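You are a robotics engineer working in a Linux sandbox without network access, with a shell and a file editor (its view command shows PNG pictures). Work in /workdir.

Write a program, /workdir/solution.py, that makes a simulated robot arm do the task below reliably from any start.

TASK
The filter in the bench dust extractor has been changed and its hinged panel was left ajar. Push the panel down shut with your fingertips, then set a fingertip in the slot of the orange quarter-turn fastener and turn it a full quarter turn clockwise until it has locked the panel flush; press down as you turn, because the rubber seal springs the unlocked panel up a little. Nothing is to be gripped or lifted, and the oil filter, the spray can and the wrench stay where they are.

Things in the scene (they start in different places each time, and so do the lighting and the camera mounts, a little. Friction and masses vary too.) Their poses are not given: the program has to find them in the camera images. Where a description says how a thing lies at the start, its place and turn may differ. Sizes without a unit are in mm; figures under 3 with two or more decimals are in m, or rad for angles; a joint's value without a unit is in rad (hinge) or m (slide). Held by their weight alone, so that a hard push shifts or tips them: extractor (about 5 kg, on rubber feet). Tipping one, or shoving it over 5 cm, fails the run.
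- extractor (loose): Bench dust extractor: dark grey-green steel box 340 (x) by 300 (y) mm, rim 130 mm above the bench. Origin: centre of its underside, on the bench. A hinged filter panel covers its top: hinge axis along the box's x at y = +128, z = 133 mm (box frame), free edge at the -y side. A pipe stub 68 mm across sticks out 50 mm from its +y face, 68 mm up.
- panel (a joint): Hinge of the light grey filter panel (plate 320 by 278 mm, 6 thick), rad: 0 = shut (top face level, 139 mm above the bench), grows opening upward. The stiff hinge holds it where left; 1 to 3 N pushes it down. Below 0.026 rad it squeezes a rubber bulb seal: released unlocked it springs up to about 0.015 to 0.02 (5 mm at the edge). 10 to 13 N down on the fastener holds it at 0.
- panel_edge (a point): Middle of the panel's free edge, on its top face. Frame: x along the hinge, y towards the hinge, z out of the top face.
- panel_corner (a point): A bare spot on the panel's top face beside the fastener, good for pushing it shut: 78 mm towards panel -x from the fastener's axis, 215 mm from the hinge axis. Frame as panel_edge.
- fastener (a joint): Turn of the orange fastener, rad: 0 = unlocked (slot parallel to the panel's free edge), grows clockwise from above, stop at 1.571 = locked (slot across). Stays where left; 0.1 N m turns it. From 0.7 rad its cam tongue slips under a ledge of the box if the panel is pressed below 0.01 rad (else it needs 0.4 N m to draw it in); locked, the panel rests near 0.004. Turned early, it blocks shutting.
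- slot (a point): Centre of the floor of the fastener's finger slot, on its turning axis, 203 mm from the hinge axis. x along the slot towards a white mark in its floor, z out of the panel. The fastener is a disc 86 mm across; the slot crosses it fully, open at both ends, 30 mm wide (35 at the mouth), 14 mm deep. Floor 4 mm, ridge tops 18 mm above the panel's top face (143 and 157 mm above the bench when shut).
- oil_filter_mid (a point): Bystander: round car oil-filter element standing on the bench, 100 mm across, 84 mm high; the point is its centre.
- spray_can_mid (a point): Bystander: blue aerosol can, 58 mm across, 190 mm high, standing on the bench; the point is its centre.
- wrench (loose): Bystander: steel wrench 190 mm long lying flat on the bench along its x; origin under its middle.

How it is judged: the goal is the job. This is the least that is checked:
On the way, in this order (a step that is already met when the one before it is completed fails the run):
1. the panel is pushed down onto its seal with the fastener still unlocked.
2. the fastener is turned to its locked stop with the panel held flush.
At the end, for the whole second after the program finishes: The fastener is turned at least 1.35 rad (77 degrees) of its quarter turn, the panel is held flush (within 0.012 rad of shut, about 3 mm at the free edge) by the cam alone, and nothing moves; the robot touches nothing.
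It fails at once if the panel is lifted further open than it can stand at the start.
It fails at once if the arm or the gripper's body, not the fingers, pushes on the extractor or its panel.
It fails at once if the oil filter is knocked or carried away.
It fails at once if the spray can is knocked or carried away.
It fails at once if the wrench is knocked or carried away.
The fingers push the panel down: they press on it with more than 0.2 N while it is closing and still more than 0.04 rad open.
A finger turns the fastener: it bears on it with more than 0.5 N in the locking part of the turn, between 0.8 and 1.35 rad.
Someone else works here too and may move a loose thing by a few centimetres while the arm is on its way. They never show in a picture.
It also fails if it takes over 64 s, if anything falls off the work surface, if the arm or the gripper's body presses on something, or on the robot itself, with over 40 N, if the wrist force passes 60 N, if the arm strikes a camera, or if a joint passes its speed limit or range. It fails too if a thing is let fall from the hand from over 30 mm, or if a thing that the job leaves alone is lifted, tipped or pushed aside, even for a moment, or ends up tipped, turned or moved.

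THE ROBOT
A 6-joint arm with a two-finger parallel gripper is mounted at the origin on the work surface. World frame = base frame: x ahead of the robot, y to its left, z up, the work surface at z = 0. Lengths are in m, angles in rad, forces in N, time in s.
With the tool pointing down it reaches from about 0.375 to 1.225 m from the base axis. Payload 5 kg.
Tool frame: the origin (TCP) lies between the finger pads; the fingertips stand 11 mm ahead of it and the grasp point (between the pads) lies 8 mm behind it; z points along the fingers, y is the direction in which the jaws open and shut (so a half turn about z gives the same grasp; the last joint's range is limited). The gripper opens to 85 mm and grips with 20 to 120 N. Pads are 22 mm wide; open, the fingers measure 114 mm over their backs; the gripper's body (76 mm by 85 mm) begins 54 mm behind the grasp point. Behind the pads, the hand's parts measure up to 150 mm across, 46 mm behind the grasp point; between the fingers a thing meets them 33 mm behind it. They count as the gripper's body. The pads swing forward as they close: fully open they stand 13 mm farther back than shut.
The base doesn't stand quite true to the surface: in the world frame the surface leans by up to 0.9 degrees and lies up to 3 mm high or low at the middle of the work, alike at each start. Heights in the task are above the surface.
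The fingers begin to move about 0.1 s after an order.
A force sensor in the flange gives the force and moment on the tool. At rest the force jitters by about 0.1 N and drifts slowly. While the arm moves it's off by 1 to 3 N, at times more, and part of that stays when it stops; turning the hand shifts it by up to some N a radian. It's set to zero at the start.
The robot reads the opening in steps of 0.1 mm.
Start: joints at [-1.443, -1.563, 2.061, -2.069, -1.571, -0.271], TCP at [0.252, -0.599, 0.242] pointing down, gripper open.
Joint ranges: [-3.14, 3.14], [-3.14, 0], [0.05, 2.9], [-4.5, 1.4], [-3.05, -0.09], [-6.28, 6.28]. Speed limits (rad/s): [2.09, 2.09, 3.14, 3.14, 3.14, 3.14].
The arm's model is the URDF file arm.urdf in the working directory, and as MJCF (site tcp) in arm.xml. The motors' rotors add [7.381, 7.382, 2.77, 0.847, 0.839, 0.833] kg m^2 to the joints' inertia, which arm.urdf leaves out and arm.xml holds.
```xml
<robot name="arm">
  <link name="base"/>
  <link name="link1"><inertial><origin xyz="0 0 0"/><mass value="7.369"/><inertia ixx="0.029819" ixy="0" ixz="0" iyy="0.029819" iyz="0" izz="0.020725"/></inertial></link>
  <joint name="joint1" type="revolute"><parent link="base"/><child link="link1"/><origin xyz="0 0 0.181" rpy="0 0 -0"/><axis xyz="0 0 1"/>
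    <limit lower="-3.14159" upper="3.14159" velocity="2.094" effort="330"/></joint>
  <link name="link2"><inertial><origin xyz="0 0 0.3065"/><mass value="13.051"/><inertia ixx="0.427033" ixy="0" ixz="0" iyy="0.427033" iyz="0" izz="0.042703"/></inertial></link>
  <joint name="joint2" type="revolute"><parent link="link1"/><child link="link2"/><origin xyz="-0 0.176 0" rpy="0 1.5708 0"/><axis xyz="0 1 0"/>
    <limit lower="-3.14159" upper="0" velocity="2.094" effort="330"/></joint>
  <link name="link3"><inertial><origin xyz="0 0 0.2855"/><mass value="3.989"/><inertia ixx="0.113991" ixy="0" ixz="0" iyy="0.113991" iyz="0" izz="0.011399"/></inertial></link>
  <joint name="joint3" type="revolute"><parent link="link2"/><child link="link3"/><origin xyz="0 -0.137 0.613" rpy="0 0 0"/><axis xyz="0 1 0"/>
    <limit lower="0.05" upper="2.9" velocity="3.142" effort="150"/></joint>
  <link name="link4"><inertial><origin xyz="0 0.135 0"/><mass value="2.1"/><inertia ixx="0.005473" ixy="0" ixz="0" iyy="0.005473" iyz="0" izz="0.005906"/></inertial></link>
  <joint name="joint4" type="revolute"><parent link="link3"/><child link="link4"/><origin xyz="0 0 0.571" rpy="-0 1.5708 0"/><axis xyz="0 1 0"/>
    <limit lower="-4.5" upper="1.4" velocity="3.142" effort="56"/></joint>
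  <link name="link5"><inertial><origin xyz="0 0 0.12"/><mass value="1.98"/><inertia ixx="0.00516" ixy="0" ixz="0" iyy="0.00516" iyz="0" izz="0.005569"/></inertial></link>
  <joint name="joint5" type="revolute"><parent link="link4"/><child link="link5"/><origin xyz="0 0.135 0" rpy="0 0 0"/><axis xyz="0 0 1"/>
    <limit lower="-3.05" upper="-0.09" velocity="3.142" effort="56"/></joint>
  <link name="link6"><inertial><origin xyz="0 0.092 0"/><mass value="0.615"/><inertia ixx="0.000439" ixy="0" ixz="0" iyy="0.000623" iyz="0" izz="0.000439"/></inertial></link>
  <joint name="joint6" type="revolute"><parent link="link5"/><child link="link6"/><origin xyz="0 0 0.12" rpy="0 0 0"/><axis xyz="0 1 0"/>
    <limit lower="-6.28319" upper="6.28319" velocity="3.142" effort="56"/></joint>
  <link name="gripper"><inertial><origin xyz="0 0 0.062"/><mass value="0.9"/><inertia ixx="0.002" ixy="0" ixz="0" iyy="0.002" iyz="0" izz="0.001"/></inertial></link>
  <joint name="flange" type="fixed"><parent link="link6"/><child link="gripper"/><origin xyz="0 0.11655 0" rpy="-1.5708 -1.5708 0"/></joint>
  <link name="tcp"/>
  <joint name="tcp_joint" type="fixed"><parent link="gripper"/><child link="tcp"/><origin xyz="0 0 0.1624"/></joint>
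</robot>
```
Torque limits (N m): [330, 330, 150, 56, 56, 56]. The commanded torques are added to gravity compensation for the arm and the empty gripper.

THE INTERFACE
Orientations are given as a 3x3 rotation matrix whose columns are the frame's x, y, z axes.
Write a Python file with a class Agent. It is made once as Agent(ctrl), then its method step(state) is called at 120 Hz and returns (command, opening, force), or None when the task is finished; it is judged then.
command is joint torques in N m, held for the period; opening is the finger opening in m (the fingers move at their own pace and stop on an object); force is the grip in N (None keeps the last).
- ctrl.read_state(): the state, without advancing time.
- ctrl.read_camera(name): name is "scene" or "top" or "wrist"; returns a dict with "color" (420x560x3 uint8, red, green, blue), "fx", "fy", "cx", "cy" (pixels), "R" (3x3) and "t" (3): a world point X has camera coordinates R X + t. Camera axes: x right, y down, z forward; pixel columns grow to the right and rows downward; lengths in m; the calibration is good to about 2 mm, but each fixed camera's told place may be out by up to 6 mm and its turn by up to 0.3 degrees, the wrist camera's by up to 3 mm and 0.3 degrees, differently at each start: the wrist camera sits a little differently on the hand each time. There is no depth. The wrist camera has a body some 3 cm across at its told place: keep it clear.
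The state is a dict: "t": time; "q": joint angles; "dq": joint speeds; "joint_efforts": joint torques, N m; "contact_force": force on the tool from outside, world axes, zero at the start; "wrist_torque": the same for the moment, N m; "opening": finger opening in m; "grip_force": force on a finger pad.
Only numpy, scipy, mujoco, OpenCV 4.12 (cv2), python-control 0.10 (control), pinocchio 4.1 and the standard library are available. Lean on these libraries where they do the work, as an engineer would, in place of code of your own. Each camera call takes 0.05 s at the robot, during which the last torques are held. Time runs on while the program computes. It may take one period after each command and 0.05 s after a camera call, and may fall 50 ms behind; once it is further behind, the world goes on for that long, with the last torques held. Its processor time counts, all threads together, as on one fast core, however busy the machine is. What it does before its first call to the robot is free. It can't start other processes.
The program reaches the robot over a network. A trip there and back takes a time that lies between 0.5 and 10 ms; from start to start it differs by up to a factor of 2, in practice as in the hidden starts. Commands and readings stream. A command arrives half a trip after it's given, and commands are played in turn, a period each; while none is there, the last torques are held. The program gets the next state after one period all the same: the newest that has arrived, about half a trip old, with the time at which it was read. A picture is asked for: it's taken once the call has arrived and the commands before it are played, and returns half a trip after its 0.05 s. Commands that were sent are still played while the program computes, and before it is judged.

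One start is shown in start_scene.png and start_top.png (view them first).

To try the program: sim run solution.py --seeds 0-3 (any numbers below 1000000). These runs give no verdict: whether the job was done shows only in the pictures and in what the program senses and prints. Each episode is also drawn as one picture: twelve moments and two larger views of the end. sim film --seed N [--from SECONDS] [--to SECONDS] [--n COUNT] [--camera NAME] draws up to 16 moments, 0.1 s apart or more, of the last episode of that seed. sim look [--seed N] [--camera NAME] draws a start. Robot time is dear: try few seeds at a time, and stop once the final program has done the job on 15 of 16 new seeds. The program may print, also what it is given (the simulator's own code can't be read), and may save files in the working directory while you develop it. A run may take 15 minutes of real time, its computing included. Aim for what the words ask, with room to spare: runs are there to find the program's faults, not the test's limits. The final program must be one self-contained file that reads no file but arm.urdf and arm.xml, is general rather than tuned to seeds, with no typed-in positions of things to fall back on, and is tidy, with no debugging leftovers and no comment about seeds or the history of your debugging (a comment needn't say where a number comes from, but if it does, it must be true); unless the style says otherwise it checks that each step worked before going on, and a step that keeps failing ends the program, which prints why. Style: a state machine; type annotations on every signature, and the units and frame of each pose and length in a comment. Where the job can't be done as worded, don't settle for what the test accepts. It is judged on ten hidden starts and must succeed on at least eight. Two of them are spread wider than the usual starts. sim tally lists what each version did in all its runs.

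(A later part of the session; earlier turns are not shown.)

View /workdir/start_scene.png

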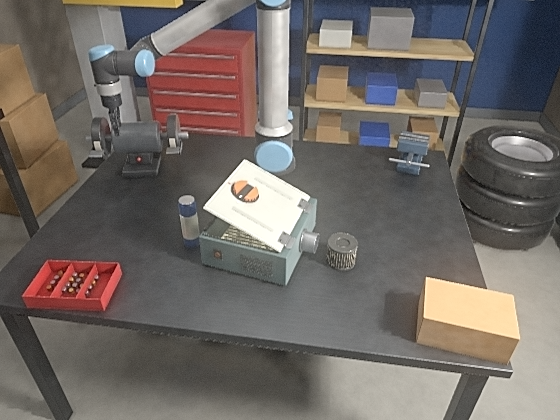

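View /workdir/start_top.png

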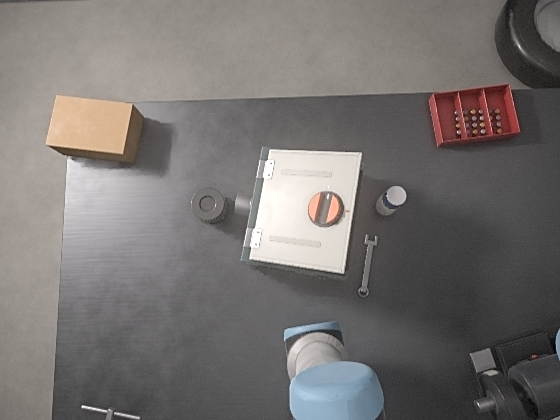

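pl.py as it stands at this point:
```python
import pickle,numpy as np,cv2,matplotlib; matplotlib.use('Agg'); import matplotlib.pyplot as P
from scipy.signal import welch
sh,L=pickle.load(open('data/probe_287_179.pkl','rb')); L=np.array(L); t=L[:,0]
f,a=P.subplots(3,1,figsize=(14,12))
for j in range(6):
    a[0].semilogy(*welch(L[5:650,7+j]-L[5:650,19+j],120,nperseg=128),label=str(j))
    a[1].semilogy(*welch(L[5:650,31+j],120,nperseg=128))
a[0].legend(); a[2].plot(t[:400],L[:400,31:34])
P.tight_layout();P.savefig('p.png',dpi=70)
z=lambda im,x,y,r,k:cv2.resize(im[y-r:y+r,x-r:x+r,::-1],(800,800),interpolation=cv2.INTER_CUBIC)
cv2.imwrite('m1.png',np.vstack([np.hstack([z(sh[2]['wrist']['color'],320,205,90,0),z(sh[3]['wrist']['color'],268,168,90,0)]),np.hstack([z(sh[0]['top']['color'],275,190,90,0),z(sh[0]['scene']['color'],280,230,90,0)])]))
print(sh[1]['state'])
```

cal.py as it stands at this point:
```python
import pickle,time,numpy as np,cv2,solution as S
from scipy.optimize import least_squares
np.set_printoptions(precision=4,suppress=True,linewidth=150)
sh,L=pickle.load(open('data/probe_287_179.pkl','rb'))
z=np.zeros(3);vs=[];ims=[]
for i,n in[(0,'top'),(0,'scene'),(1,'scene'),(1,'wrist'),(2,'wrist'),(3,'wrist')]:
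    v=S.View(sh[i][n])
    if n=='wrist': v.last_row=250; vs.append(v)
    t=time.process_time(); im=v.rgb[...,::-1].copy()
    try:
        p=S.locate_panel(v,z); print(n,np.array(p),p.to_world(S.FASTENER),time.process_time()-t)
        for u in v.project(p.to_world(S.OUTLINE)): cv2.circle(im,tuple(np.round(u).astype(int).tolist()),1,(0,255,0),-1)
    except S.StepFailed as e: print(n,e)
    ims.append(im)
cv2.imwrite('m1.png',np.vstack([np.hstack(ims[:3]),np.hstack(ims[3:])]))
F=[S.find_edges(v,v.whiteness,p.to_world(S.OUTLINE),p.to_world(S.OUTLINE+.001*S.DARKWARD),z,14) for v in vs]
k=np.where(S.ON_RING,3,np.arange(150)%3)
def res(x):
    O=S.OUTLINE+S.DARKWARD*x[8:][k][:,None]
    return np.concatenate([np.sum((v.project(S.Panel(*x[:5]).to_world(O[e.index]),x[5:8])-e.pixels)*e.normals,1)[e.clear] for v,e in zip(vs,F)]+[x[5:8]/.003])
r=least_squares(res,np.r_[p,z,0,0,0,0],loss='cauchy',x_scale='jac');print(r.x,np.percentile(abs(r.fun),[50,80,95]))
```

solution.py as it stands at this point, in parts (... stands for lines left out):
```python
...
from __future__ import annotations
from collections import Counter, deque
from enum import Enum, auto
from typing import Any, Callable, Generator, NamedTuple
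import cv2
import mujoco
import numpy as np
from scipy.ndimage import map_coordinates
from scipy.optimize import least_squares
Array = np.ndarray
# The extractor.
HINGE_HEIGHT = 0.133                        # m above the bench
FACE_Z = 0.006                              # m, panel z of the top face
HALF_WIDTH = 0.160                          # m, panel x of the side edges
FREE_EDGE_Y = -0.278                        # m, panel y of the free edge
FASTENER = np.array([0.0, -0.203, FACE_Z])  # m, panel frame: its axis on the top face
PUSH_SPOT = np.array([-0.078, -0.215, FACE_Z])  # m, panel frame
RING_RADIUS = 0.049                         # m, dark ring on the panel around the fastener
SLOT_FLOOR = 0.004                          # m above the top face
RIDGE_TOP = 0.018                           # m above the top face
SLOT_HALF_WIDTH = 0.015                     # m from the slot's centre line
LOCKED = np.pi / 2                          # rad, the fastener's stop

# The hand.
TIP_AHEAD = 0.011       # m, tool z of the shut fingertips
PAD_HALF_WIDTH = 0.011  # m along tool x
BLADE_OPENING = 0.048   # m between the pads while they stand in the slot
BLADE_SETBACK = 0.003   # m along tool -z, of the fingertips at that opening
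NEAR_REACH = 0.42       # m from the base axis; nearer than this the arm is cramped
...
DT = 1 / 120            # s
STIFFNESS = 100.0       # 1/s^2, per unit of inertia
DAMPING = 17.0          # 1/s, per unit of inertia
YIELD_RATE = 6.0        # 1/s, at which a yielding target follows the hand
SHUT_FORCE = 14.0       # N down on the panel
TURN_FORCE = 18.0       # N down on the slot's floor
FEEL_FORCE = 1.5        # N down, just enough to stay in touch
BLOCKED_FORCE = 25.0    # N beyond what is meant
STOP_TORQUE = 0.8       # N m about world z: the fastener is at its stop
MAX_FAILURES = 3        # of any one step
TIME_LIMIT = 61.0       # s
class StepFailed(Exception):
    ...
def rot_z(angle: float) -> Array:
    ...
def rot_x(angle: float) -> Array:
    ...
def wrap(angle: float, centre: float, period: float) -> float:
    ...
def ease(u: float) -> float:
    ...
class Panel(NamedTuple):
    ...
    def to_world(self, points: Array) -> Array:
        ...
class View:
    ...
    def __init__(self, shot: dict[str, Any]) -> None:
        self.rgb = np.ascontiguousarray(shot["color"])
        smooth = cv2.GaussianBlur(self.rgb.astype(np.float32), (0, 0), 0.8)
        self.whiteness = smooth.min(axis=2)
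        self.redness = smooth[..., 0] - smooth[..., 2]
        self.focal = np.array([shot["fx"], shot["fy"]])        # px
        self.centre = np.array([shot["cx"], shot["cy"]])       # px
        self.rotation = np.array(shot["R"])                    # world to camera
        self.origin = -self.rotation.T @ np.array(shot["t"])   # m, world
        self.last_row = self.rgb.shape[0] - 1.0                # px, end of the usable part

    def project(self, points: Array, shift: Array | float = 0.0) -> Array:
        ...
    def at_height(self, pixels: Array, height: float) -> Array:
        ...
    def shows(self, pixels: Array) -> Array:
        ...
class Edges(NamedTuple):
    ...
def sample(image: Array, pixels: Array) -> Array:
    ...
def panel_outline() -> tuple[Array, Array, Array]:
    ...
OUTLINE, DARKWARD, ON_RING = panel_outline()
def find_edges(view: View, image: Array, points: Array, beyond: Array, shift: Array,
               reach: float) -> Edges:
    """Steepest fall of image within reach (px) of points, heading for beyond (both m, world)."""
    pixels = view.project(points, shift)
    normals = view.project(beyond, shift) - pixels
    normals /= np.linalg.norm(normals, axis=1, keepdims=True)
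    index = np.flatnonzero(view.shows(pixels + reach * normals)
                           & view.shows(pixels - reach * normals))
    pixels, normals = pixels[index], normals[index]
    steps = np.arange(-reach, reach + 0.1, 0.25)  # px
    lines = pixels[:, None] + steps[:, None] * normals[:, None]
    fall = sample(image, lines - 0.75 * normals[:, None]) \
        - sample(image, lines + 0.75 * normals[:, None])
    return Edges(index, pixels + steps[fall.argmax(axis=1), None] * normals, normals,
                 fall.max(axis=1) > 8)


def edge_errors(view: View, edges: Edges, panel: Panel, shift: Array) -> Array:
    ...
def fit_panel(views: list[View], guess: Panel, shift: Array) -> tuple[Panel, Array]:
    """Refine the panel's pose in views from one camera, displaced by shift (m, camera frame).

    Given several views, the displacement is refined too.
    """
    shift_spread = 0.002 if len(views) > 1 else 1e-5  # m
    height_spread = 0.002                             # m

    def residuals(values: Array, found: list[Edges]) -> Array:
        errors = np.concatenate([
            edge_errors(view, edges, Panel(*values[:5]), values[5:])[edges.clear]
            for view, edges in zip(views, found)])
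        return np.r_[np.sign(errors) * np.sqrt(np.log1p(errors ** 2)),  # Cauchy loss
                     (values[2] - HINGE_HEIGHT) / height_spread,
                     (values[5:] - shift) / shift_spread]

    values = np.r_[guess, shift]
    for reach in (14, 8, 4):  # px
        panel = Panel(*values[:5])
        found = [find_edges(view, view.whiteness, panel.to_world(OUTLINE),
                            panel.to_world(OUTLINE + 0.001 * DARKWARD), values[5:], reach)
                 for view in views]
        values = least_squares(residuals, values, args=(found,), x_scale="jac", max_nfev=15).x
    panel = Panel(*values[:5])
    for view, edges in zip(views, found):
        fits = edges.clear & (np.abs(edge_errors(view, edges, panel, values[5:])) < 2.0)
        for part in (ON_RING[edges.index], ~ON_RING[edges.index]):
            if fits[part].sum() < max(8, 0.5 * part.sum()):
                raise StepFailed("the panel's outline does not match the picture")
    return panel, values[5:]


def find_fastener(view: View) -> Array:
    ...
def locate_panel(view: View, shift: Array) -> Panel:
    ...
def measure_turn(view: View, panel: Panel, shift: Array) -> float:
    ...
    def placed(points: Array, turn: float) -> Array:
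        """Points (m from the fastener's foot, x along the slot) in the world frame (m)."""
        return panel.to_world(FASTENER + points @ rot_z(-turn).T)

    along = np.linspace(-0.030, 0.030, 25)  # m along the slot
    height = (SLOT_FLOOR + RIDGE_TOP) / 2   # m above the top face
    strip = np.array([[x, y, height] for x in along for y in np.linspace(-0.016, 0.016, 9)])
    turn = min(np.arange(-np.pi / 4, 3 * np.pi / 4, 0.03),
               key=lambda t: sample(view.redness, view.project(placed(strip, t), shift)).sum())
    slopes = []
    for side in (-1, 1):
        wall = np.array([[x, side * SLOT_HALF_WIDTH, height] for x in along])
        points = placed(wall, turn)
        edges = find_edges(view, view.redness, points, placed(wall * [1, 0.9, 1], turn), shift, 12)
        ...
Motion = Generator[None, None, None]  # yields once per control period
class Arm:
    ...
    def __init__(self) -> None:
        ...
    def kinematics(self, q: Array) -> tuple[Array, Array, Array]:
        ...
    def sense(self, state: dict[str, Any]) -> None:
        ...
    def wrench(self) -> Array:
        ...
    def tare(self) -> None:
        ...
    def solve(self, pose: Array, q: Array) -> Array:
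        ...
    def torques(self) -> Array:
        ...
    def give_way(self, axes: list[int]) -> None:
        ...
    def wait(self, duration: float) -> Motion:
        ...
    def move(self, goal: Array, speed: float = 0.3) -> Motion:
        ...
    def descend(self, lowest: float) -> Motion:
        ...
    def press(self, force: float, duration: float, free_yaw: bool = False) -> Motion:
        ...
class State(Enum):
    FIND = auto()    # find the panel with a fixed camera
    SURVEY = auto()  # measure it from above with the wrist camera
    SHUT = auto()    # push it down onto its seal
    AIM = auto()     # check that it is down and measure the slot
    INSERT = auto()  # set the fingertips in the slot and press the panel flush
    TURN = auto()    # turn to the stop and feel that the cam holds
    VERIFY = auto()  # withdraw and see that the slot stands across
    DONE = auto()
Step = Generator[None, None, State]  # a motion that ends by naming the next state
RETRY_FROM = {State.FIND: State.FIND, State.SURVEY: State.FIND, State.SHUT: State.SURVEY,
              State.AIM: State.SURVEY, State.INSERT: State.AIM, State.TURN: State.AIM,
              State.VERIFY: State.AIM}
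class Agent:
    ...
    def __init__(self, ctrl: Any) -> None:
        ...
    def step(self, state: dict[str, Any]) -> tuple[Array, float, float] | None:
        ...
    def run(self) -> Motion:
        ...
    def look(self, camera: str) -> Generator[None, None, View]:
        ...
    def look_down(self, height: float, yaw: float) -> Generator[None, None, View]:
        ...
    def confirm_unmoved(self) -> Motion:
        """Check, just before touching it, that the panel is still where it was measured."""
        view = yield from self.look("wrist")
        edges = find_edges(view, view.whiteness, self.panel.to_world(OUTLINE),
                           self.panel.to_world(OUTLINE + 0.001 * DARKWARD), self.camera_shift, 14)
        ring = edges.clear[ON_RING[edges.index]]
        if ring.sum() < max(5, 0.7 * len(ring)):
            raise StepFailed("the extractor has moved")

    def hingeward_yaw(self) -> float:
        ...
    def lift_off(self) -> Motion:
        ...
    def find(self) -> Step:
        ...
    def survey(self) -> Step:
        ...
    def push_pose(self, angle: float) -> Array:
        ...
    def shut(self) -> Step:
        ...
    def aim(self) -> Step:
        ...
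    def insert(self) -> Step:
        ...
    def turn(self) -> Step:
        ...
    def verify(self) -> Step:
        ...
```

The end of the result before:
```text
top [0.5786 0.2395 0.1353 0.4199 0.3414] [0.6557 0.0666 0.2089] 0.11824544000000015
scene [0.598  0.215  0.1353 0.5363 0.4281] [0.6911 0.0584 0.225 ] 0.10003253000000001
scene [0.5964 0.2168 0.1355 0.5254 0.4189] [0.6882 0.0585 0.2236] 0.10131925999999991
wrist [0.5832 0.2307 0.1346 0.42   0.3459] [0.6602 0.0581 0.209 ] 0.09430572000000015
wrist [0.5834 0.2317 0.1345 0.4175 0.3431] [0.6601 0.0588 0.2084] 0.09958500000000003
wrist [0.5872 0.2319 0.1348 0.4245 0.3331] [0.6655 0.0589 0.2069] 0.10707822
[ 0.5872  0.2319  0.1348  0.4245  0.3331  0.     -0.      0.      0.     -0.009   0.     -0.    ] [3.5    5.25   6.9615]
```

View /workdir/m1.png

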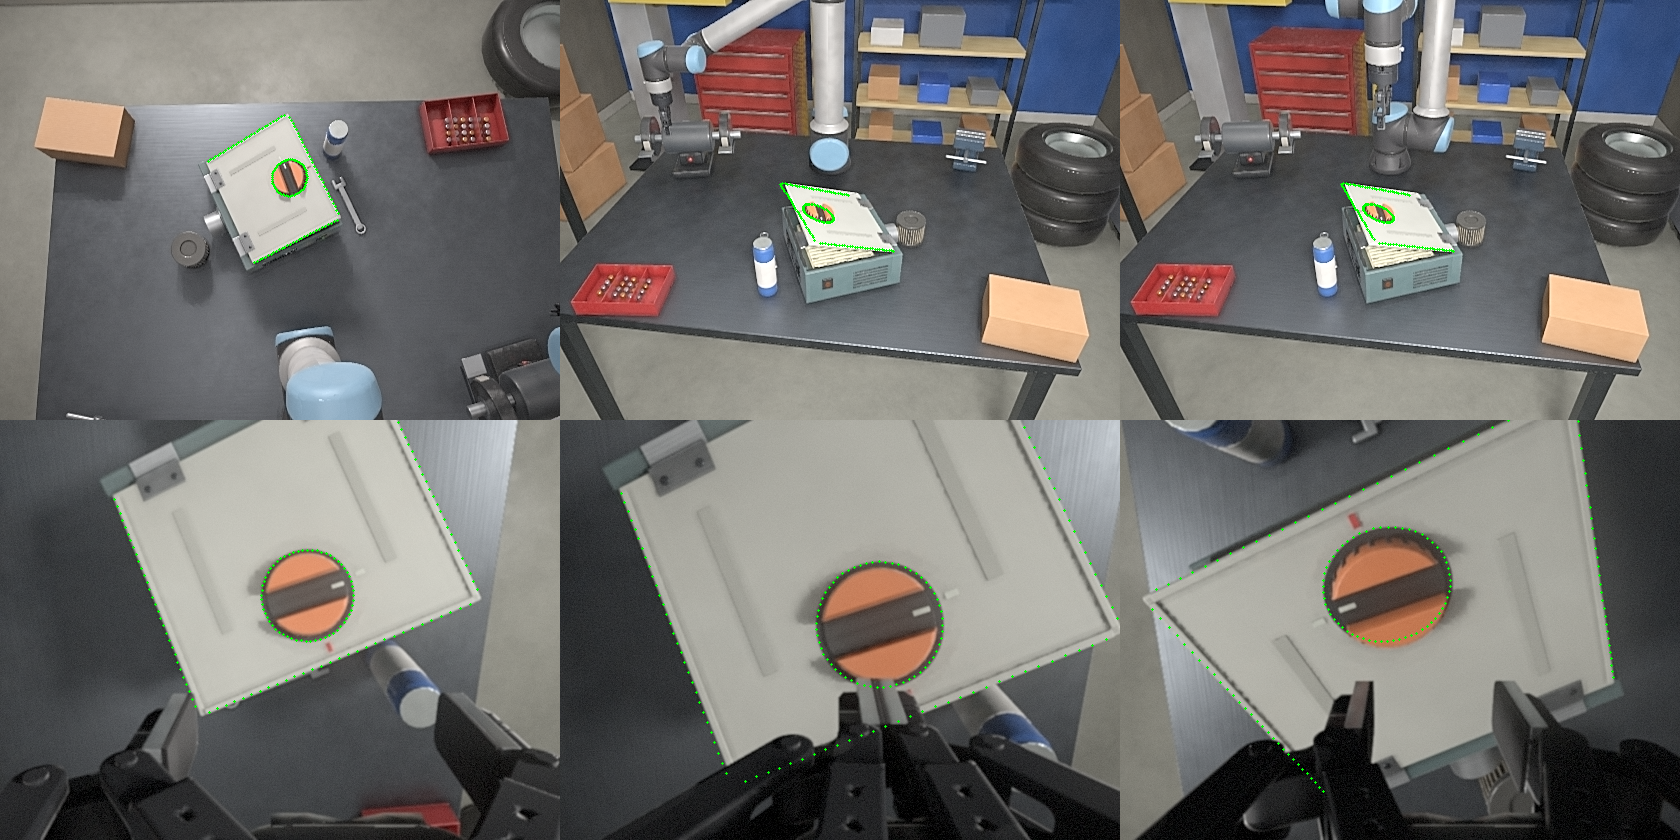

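```bash
cd /workdir; python - <<'E'
s=open('solution.py').read()
s=s.replace('"""Steepest fall of image within reach (px) of points, heading for beyond (both m, world)."""\n','''"""Steepest fall of image within span (m) of points, heading for beyond (both m, world)."""
    reach = max(2.5, span * view.focal[0] / np.linalg.norm(points.mean(axis=0) - view.origin))  # px
''').replace("reach: float) -> Edges","span: float) -> Edges").replace("for reach in (14, 8, 4):  # px","for span in (0.012, 0.007, 0.004):  # m").replace("values[5:], reach)","values[5:], span)")
s=s.replace("        edges = find_edges(view, view.redness, points, placed(wall * [1, 0.9, 1], turn), shift, 12)","        edges = find_edges(view, view.redness, points, inside, shift, 0.008)").replace("points = placed(wall, turn)","points, inside = placed(wall, turn), placed(wall * [1, 0.9, 1], turn)")
s=s.replace("""self.panel.to_world(OUTLINE + 0.001 * DARKWARD), self.camera_shift, 14)""","""self.panel.to_world(OUTLINE + 0.001 * DARKWARD), self.camera_shift, 0.006)""")
open('solution.py','w').write(s)
s=open('cal.py').read()
s=s.replace("z,14)","z,.009)").replace("loss='cauchy',x_scale='jac'","loss='soft_l1',f_scale=.4,x_scale=.001")
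s+='''
for v,e in zip(vs,F):
    x=r.x;O=S.OUTLINE+S.DARKWARD*x[8:][k][:,None]
    d=np.sum((v.project(S.Panel(*x[:5]).to_world(O[e.index]),x[5:8])-e.pixels)*e.normals,1)
    for j in range(4): print(j,d[k[e.index]==j].round(1))
'''
open('cal.py','w').write(s)
E
python cal.py
```

```text
top [0.5786 0.2395 0.1353 0.4198 0.3399] [0.6558 0.0666 0.2086] 0.10052819000000013
scene [0.5991 0.2136 0.1348 0.5409 0.4356] [0.6926 0.0581 0.2259] 0.08809219000000001
scene [0.5979 0.2144 0.1348 0.5358 0.4292] [0.6909 0.0579 0.2247] 0.08987403999999999
wrist [0.5831 0.2307 0.1346 0.4201 0.3455] [0.6602 0.0581 0.209 ] 0.08355815999999994
wrist [0.5833 0.2318 0.1345 0.418  0.3425] [0.6601 0.0589 0.2083] 0.0842892500000001
wrist [0.5873 0.232  0.1351 0.4252 0.333 ] [0.6656 0.059  0.2071] 0.09148452000000007
[ 0.5837  0.2328  0.1384  0.4247  0.3226  0.0019 -0.0008 -0.0002 -0.0014 -0.0004  0.0012 -0.0007] [0.2765 0.4696 2.9746]
0 [-0.2  0.1 -0.2 -0.2 -0.2 -0.2 -0.2 -0.2 -0.3 -0.3 -0.5 -0.3 -0.3 -0.3 -0.3 -0.6 -0.6 -0.4 -0.4 -0.4 -0.7 -0.4 -0.5 -0.5]
1 [ 0.2  0.2  0.1  0.3  0.   0.2 -0.1  0.1 -0.1 -0.2 -0.2 -0.3 -0.1 -0.4 -0.2 -0.2 -0.3 -0.3 -0.4 -0.4 -0.5 -0.3]
2 [ 0.3  0.3  0.3  0.   0.   0.   0.3  0.3  0.3  0.2  0.2 -0.   0.2  0.2  0.2  0.2]
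3 [-0.3 -0.5 -0.4 -0.2 -0.5 -0.6 -0.4 -0.3 -0.3 -0.5 -0.5 -0.5 -0.3 -0.5 -0.6 -0.6 -0.6 -0.3 -0.5 -0.2 -0.1 -0.2 -0.2 -0.5 -0.2 -0.1 -0.2 -0.  -0.3
 -0.   0.1 -0.3  0.1  0.1 -0.1  0.2  0.1 -0.  -0.4 -0.4 -0.4 -0.2 -0.4 -0.2 -0.4 -0.4 -0.4 -0.4 -0.4 -0.4 -0.  -0.4 -0.3 -0.6 -0.6 -0.6 -0.5 -0.4
 -0.4 -0.5]
0 [ 0.6  0.3  0.3  0.3  0.3  0.3  0.3  0.3  0.2  0.2  0.4  0.2  0.1  0.1 -0.2  0.1  0.   0.  -0.3]
1 [ 0.3  0.3  0.2  0.1  0.2  0.1  0.1 -0.3 -0.4 -0.2 -0.  -0.4 -0.2 -0.3 -0.4 -0.5]
2 [0.1 0.1 0.1 0.4 0.6]
3 [ 0.2  0.   0.  -0.1  0.3  0.1  0.3  0.  -0.1  0.  -0.1 -0.3 -0.3 -0.2 -0.2 -0.4 -0.5 -0.4  0.2 -0.1 -0.4 -0.1 -0.1  0.1  0.  -0.5 -0.1 -0.  -0.
 -0.3 -0.2  0.  -0.   0.1  0.2  0.4 -0.   0.1 -0.2  0.  -0.1 -0.1  0.1]
0 [ 0.6  0.5  0.3  0.3  0.2  0.2  0.2  0.2  0.4  0.4  0.1  0.6  0.3  0.   0.2 -0.1 -0.1 -0.1  0.1 -0.2  0.  -0.3 -0.1 -0.1 -0.4 -0.5]
1 [10.2 10.6 10.1 10.3  9.9 10.4 10.3]
2 [-0.1  0.1  0.1  0.   0.  -0.3 -0.3 -0.3 -0.3 -0.4 -0.1 -0.1 -0.4 -0.7 -0.4 -0.4 -0.7 -0.2 -0.4 -0.4  0.6  1.8  2.4  2.4 -9.6]
3 [ 0.5  0.5  0.5  0.6  0.9  2.1  0.9  3.1  1.7  2.4  3.2  3.   3.5  3.6  4.   3.4  3.5  3.   2.2  2.9  3.2  2.   0.8  0.4  0.2 -0.2 -0.  -0.1  0.
 -0.1  0.1  0.   0.2  0.2 -0.1 -0.1  0.3  0.3  0.3  0.3  0.3  0.3  0.5  0.1  0.3  0.4  0.3  0.4  0.2  0.2 -0.1 -0.4 -0.2 -0.3 -0.1  0.   0.4  0.2
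  0.3  0.4]
```

```bash
cd /workdir; python - <<'E'
s=open('solution.py').read()
s=s.replace("RING_RADIUS = 0.049 ","RING_RADIUS = 0.0497")
s=s.replace("        self.whiteness = smooth.min(axis=2)\n","""        # The panel is a warm grey; glare on the bench can be as bright, but is bluish.
        self.whiteness = smooth.min(axis=2) + 2 * np.clip(smooth[..., 1] - smooth[..., 2], -25, 10)
""")
open('solution.py','w').write(s)
E
cat > tail.txt <<'E'

import pickle
_A=Agent
class Agent(_A):
    def __init__(s,c):
        super().__init__(c); s.L=[]; s.V=[]; s.ps=None; s.name=None
        class C:
            def read_camera(_,n):
                r=c.read_camera(n); s.V.append((n,s.state.name,s.arm.pose.copy(),r))
                if s.name is None: s.name='data/r%d.pkl'%(int(r['t'][0]*1e7)%100000); print(s.name)
                return r
        s.ctrl=C()
    def step(s,st):
        r=super().step(st); a=s.arm
        s.L.append(np.r_[st['t'],s.state.value,a.pose,a.target,a.wrench(),a.down_force,st['opening'],st['grip_force']])
        if s.ps!=s.state:
            s.ps=s.state
            if s.panel: print('%.1f'%st['t'],s.state.name,np.round(s.panel,4),s.panel.to_world(FASTENER).round(4),(s.camera_shift*1e3).round(1),'%.4f %.3f'%(s.flush_z,s.slot_turn))
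        if r is None: pickle.dump((s.V,np.array(s.L)),open(s.name,'wb'))
        return r
E
cat > pl.py <<'E'
import sys,pickle,numpy as np,cv2,matplotlib; matplotlib.use('Agg'); import matplotlib.pyplot as P
V,L=pickle.load(open(sys.argv[1],'rb')); t=L[:,0]
f,a=P.subplots(7,1,figsize=(20,16),sharex=True)
a[0].plot(t,1e3*(L[:,2:6]-L[:,6:10]));a[1].plot(t,L[:,4]);a[1].set_ylim(.14,.17);a[2].plot(t,L[:,5],t,L[:,1]);a[3].plot(t,L[:,10:13],t,L[:,16]);a[4].plot(t,L[:,13:16]);a[5].plot(t,L[:,17]);a[6].plot(t,L[:,18])
for x in a.flat:x.grid()
P.tight_layout();P.savefig('p.png',dpi=80)
im=[v[3]['color'][...,::-1] for v in V]; im+=[im[0]*0]*(-len(im)%4)
cv2.imwrite('m1.png',np.vstack([np.hstack(im[i:i+4]) for i in range(0,len(im),4)]))
E
python cal.py | head -7; cat solution.py tail.txt > dbg.py; sim run dbg.py --seeds 1; python pl.py $(ls -t data/r*|head -1)
```

```text
top [0.5787 0.2397 0.135  0.4203 0.3367] [0.656  0.0666 0.2077] 0.10281699
scene [0.599  0.2134 0.1349 0.5477 0.4364] [0.6934 0.0585 0.2261] 0.09351266000000003
scene [0.6013 0.2109 0.1346 0.5624 0.4494] [0.6974 0.0585 0.2282] 0.09948509999999988
wrist [0.5831 0.2308 0.1346 0.4202 0.3414] [0.6603 0.058  0.2082] 0.08823219999999998
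wrist [0.5832 0.2313 0.1349 0.4199 0.3381] [0.6604 0.0582 0.2079] 0.0933890100000001
wrist [0.588  0.235  0.1374 0.4139 0.314 ] [0.6649 0.0599 0.2058] 0.09930903000000013
[ 0.5835  0.2328  0.1383  0.4258  0.3211  0.002  -0.0009 -0.0002 -0.0019 -0.0001  0.0013 -0.    ] [0.2605 0.5288 2.9064]
seed 1: ran (35.3 s, 0.51 s of it while the program computed)
  peaks (forces smoothed over 0.04 s; joint_speed as a share of its limit): {'wrist_N': 20.02, 'joint_speed': 0.67}
  printed:
    data/r49273.pkl
    1.7 SURVEY [0.5787 0.2396 0.135  0.4201 0.3387] [0.656  0.0666 0.2081] [0. 0. 0.] 0.0000 0.000
    5.5 SHUT [0.5831 0.23   0.1351 0.4244 0.3343] [0.6612 0.0571 0.2074] [0. 0. 0.] 0.0000 0.000
    14.6 AIM [0.5831 0.23   0.1351 0.4244 0.    ] [0.6667 0.045  0.1411] [0. 0. 0.] 0.1409 0.000
    19.5 INSERT [0.5849 0.232  0.1334 0.4238 0.0241] [0.6683 0.0472 0.1443] [ 2.1 -0.9  0.2] 0.1409 0.099
    24.7 TURN [0.5849 0.232  0.1334 0.4238 0.0241] [0.6683 0.0472 0.1443] [ 2.1 -0.9  0.2] 0.1409 0.099
    32.0 VERIFY [0.5849 0.232  0.1334 0.4238 0.0241] [0.6683 0.0472 0.1443] [ 2.1 -0.9  0.2] 0.1409 0.099
    Panel shut and locked: the fastener stands at 1.57 rad.
    34.0 DONE [0.5844 0.2321 0.1321 0.4242 0.0282] [0.6678 0.0474 0.1438] [ 2.1 -0.9  0.2] 0.1409 1.570
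seed 1 drawn, picture: /workdir/pics/film_4_1.png
1 run
```

View /workdir/p.png

View /workdir/m1.png

View /workdir/pics/film_4_1.png

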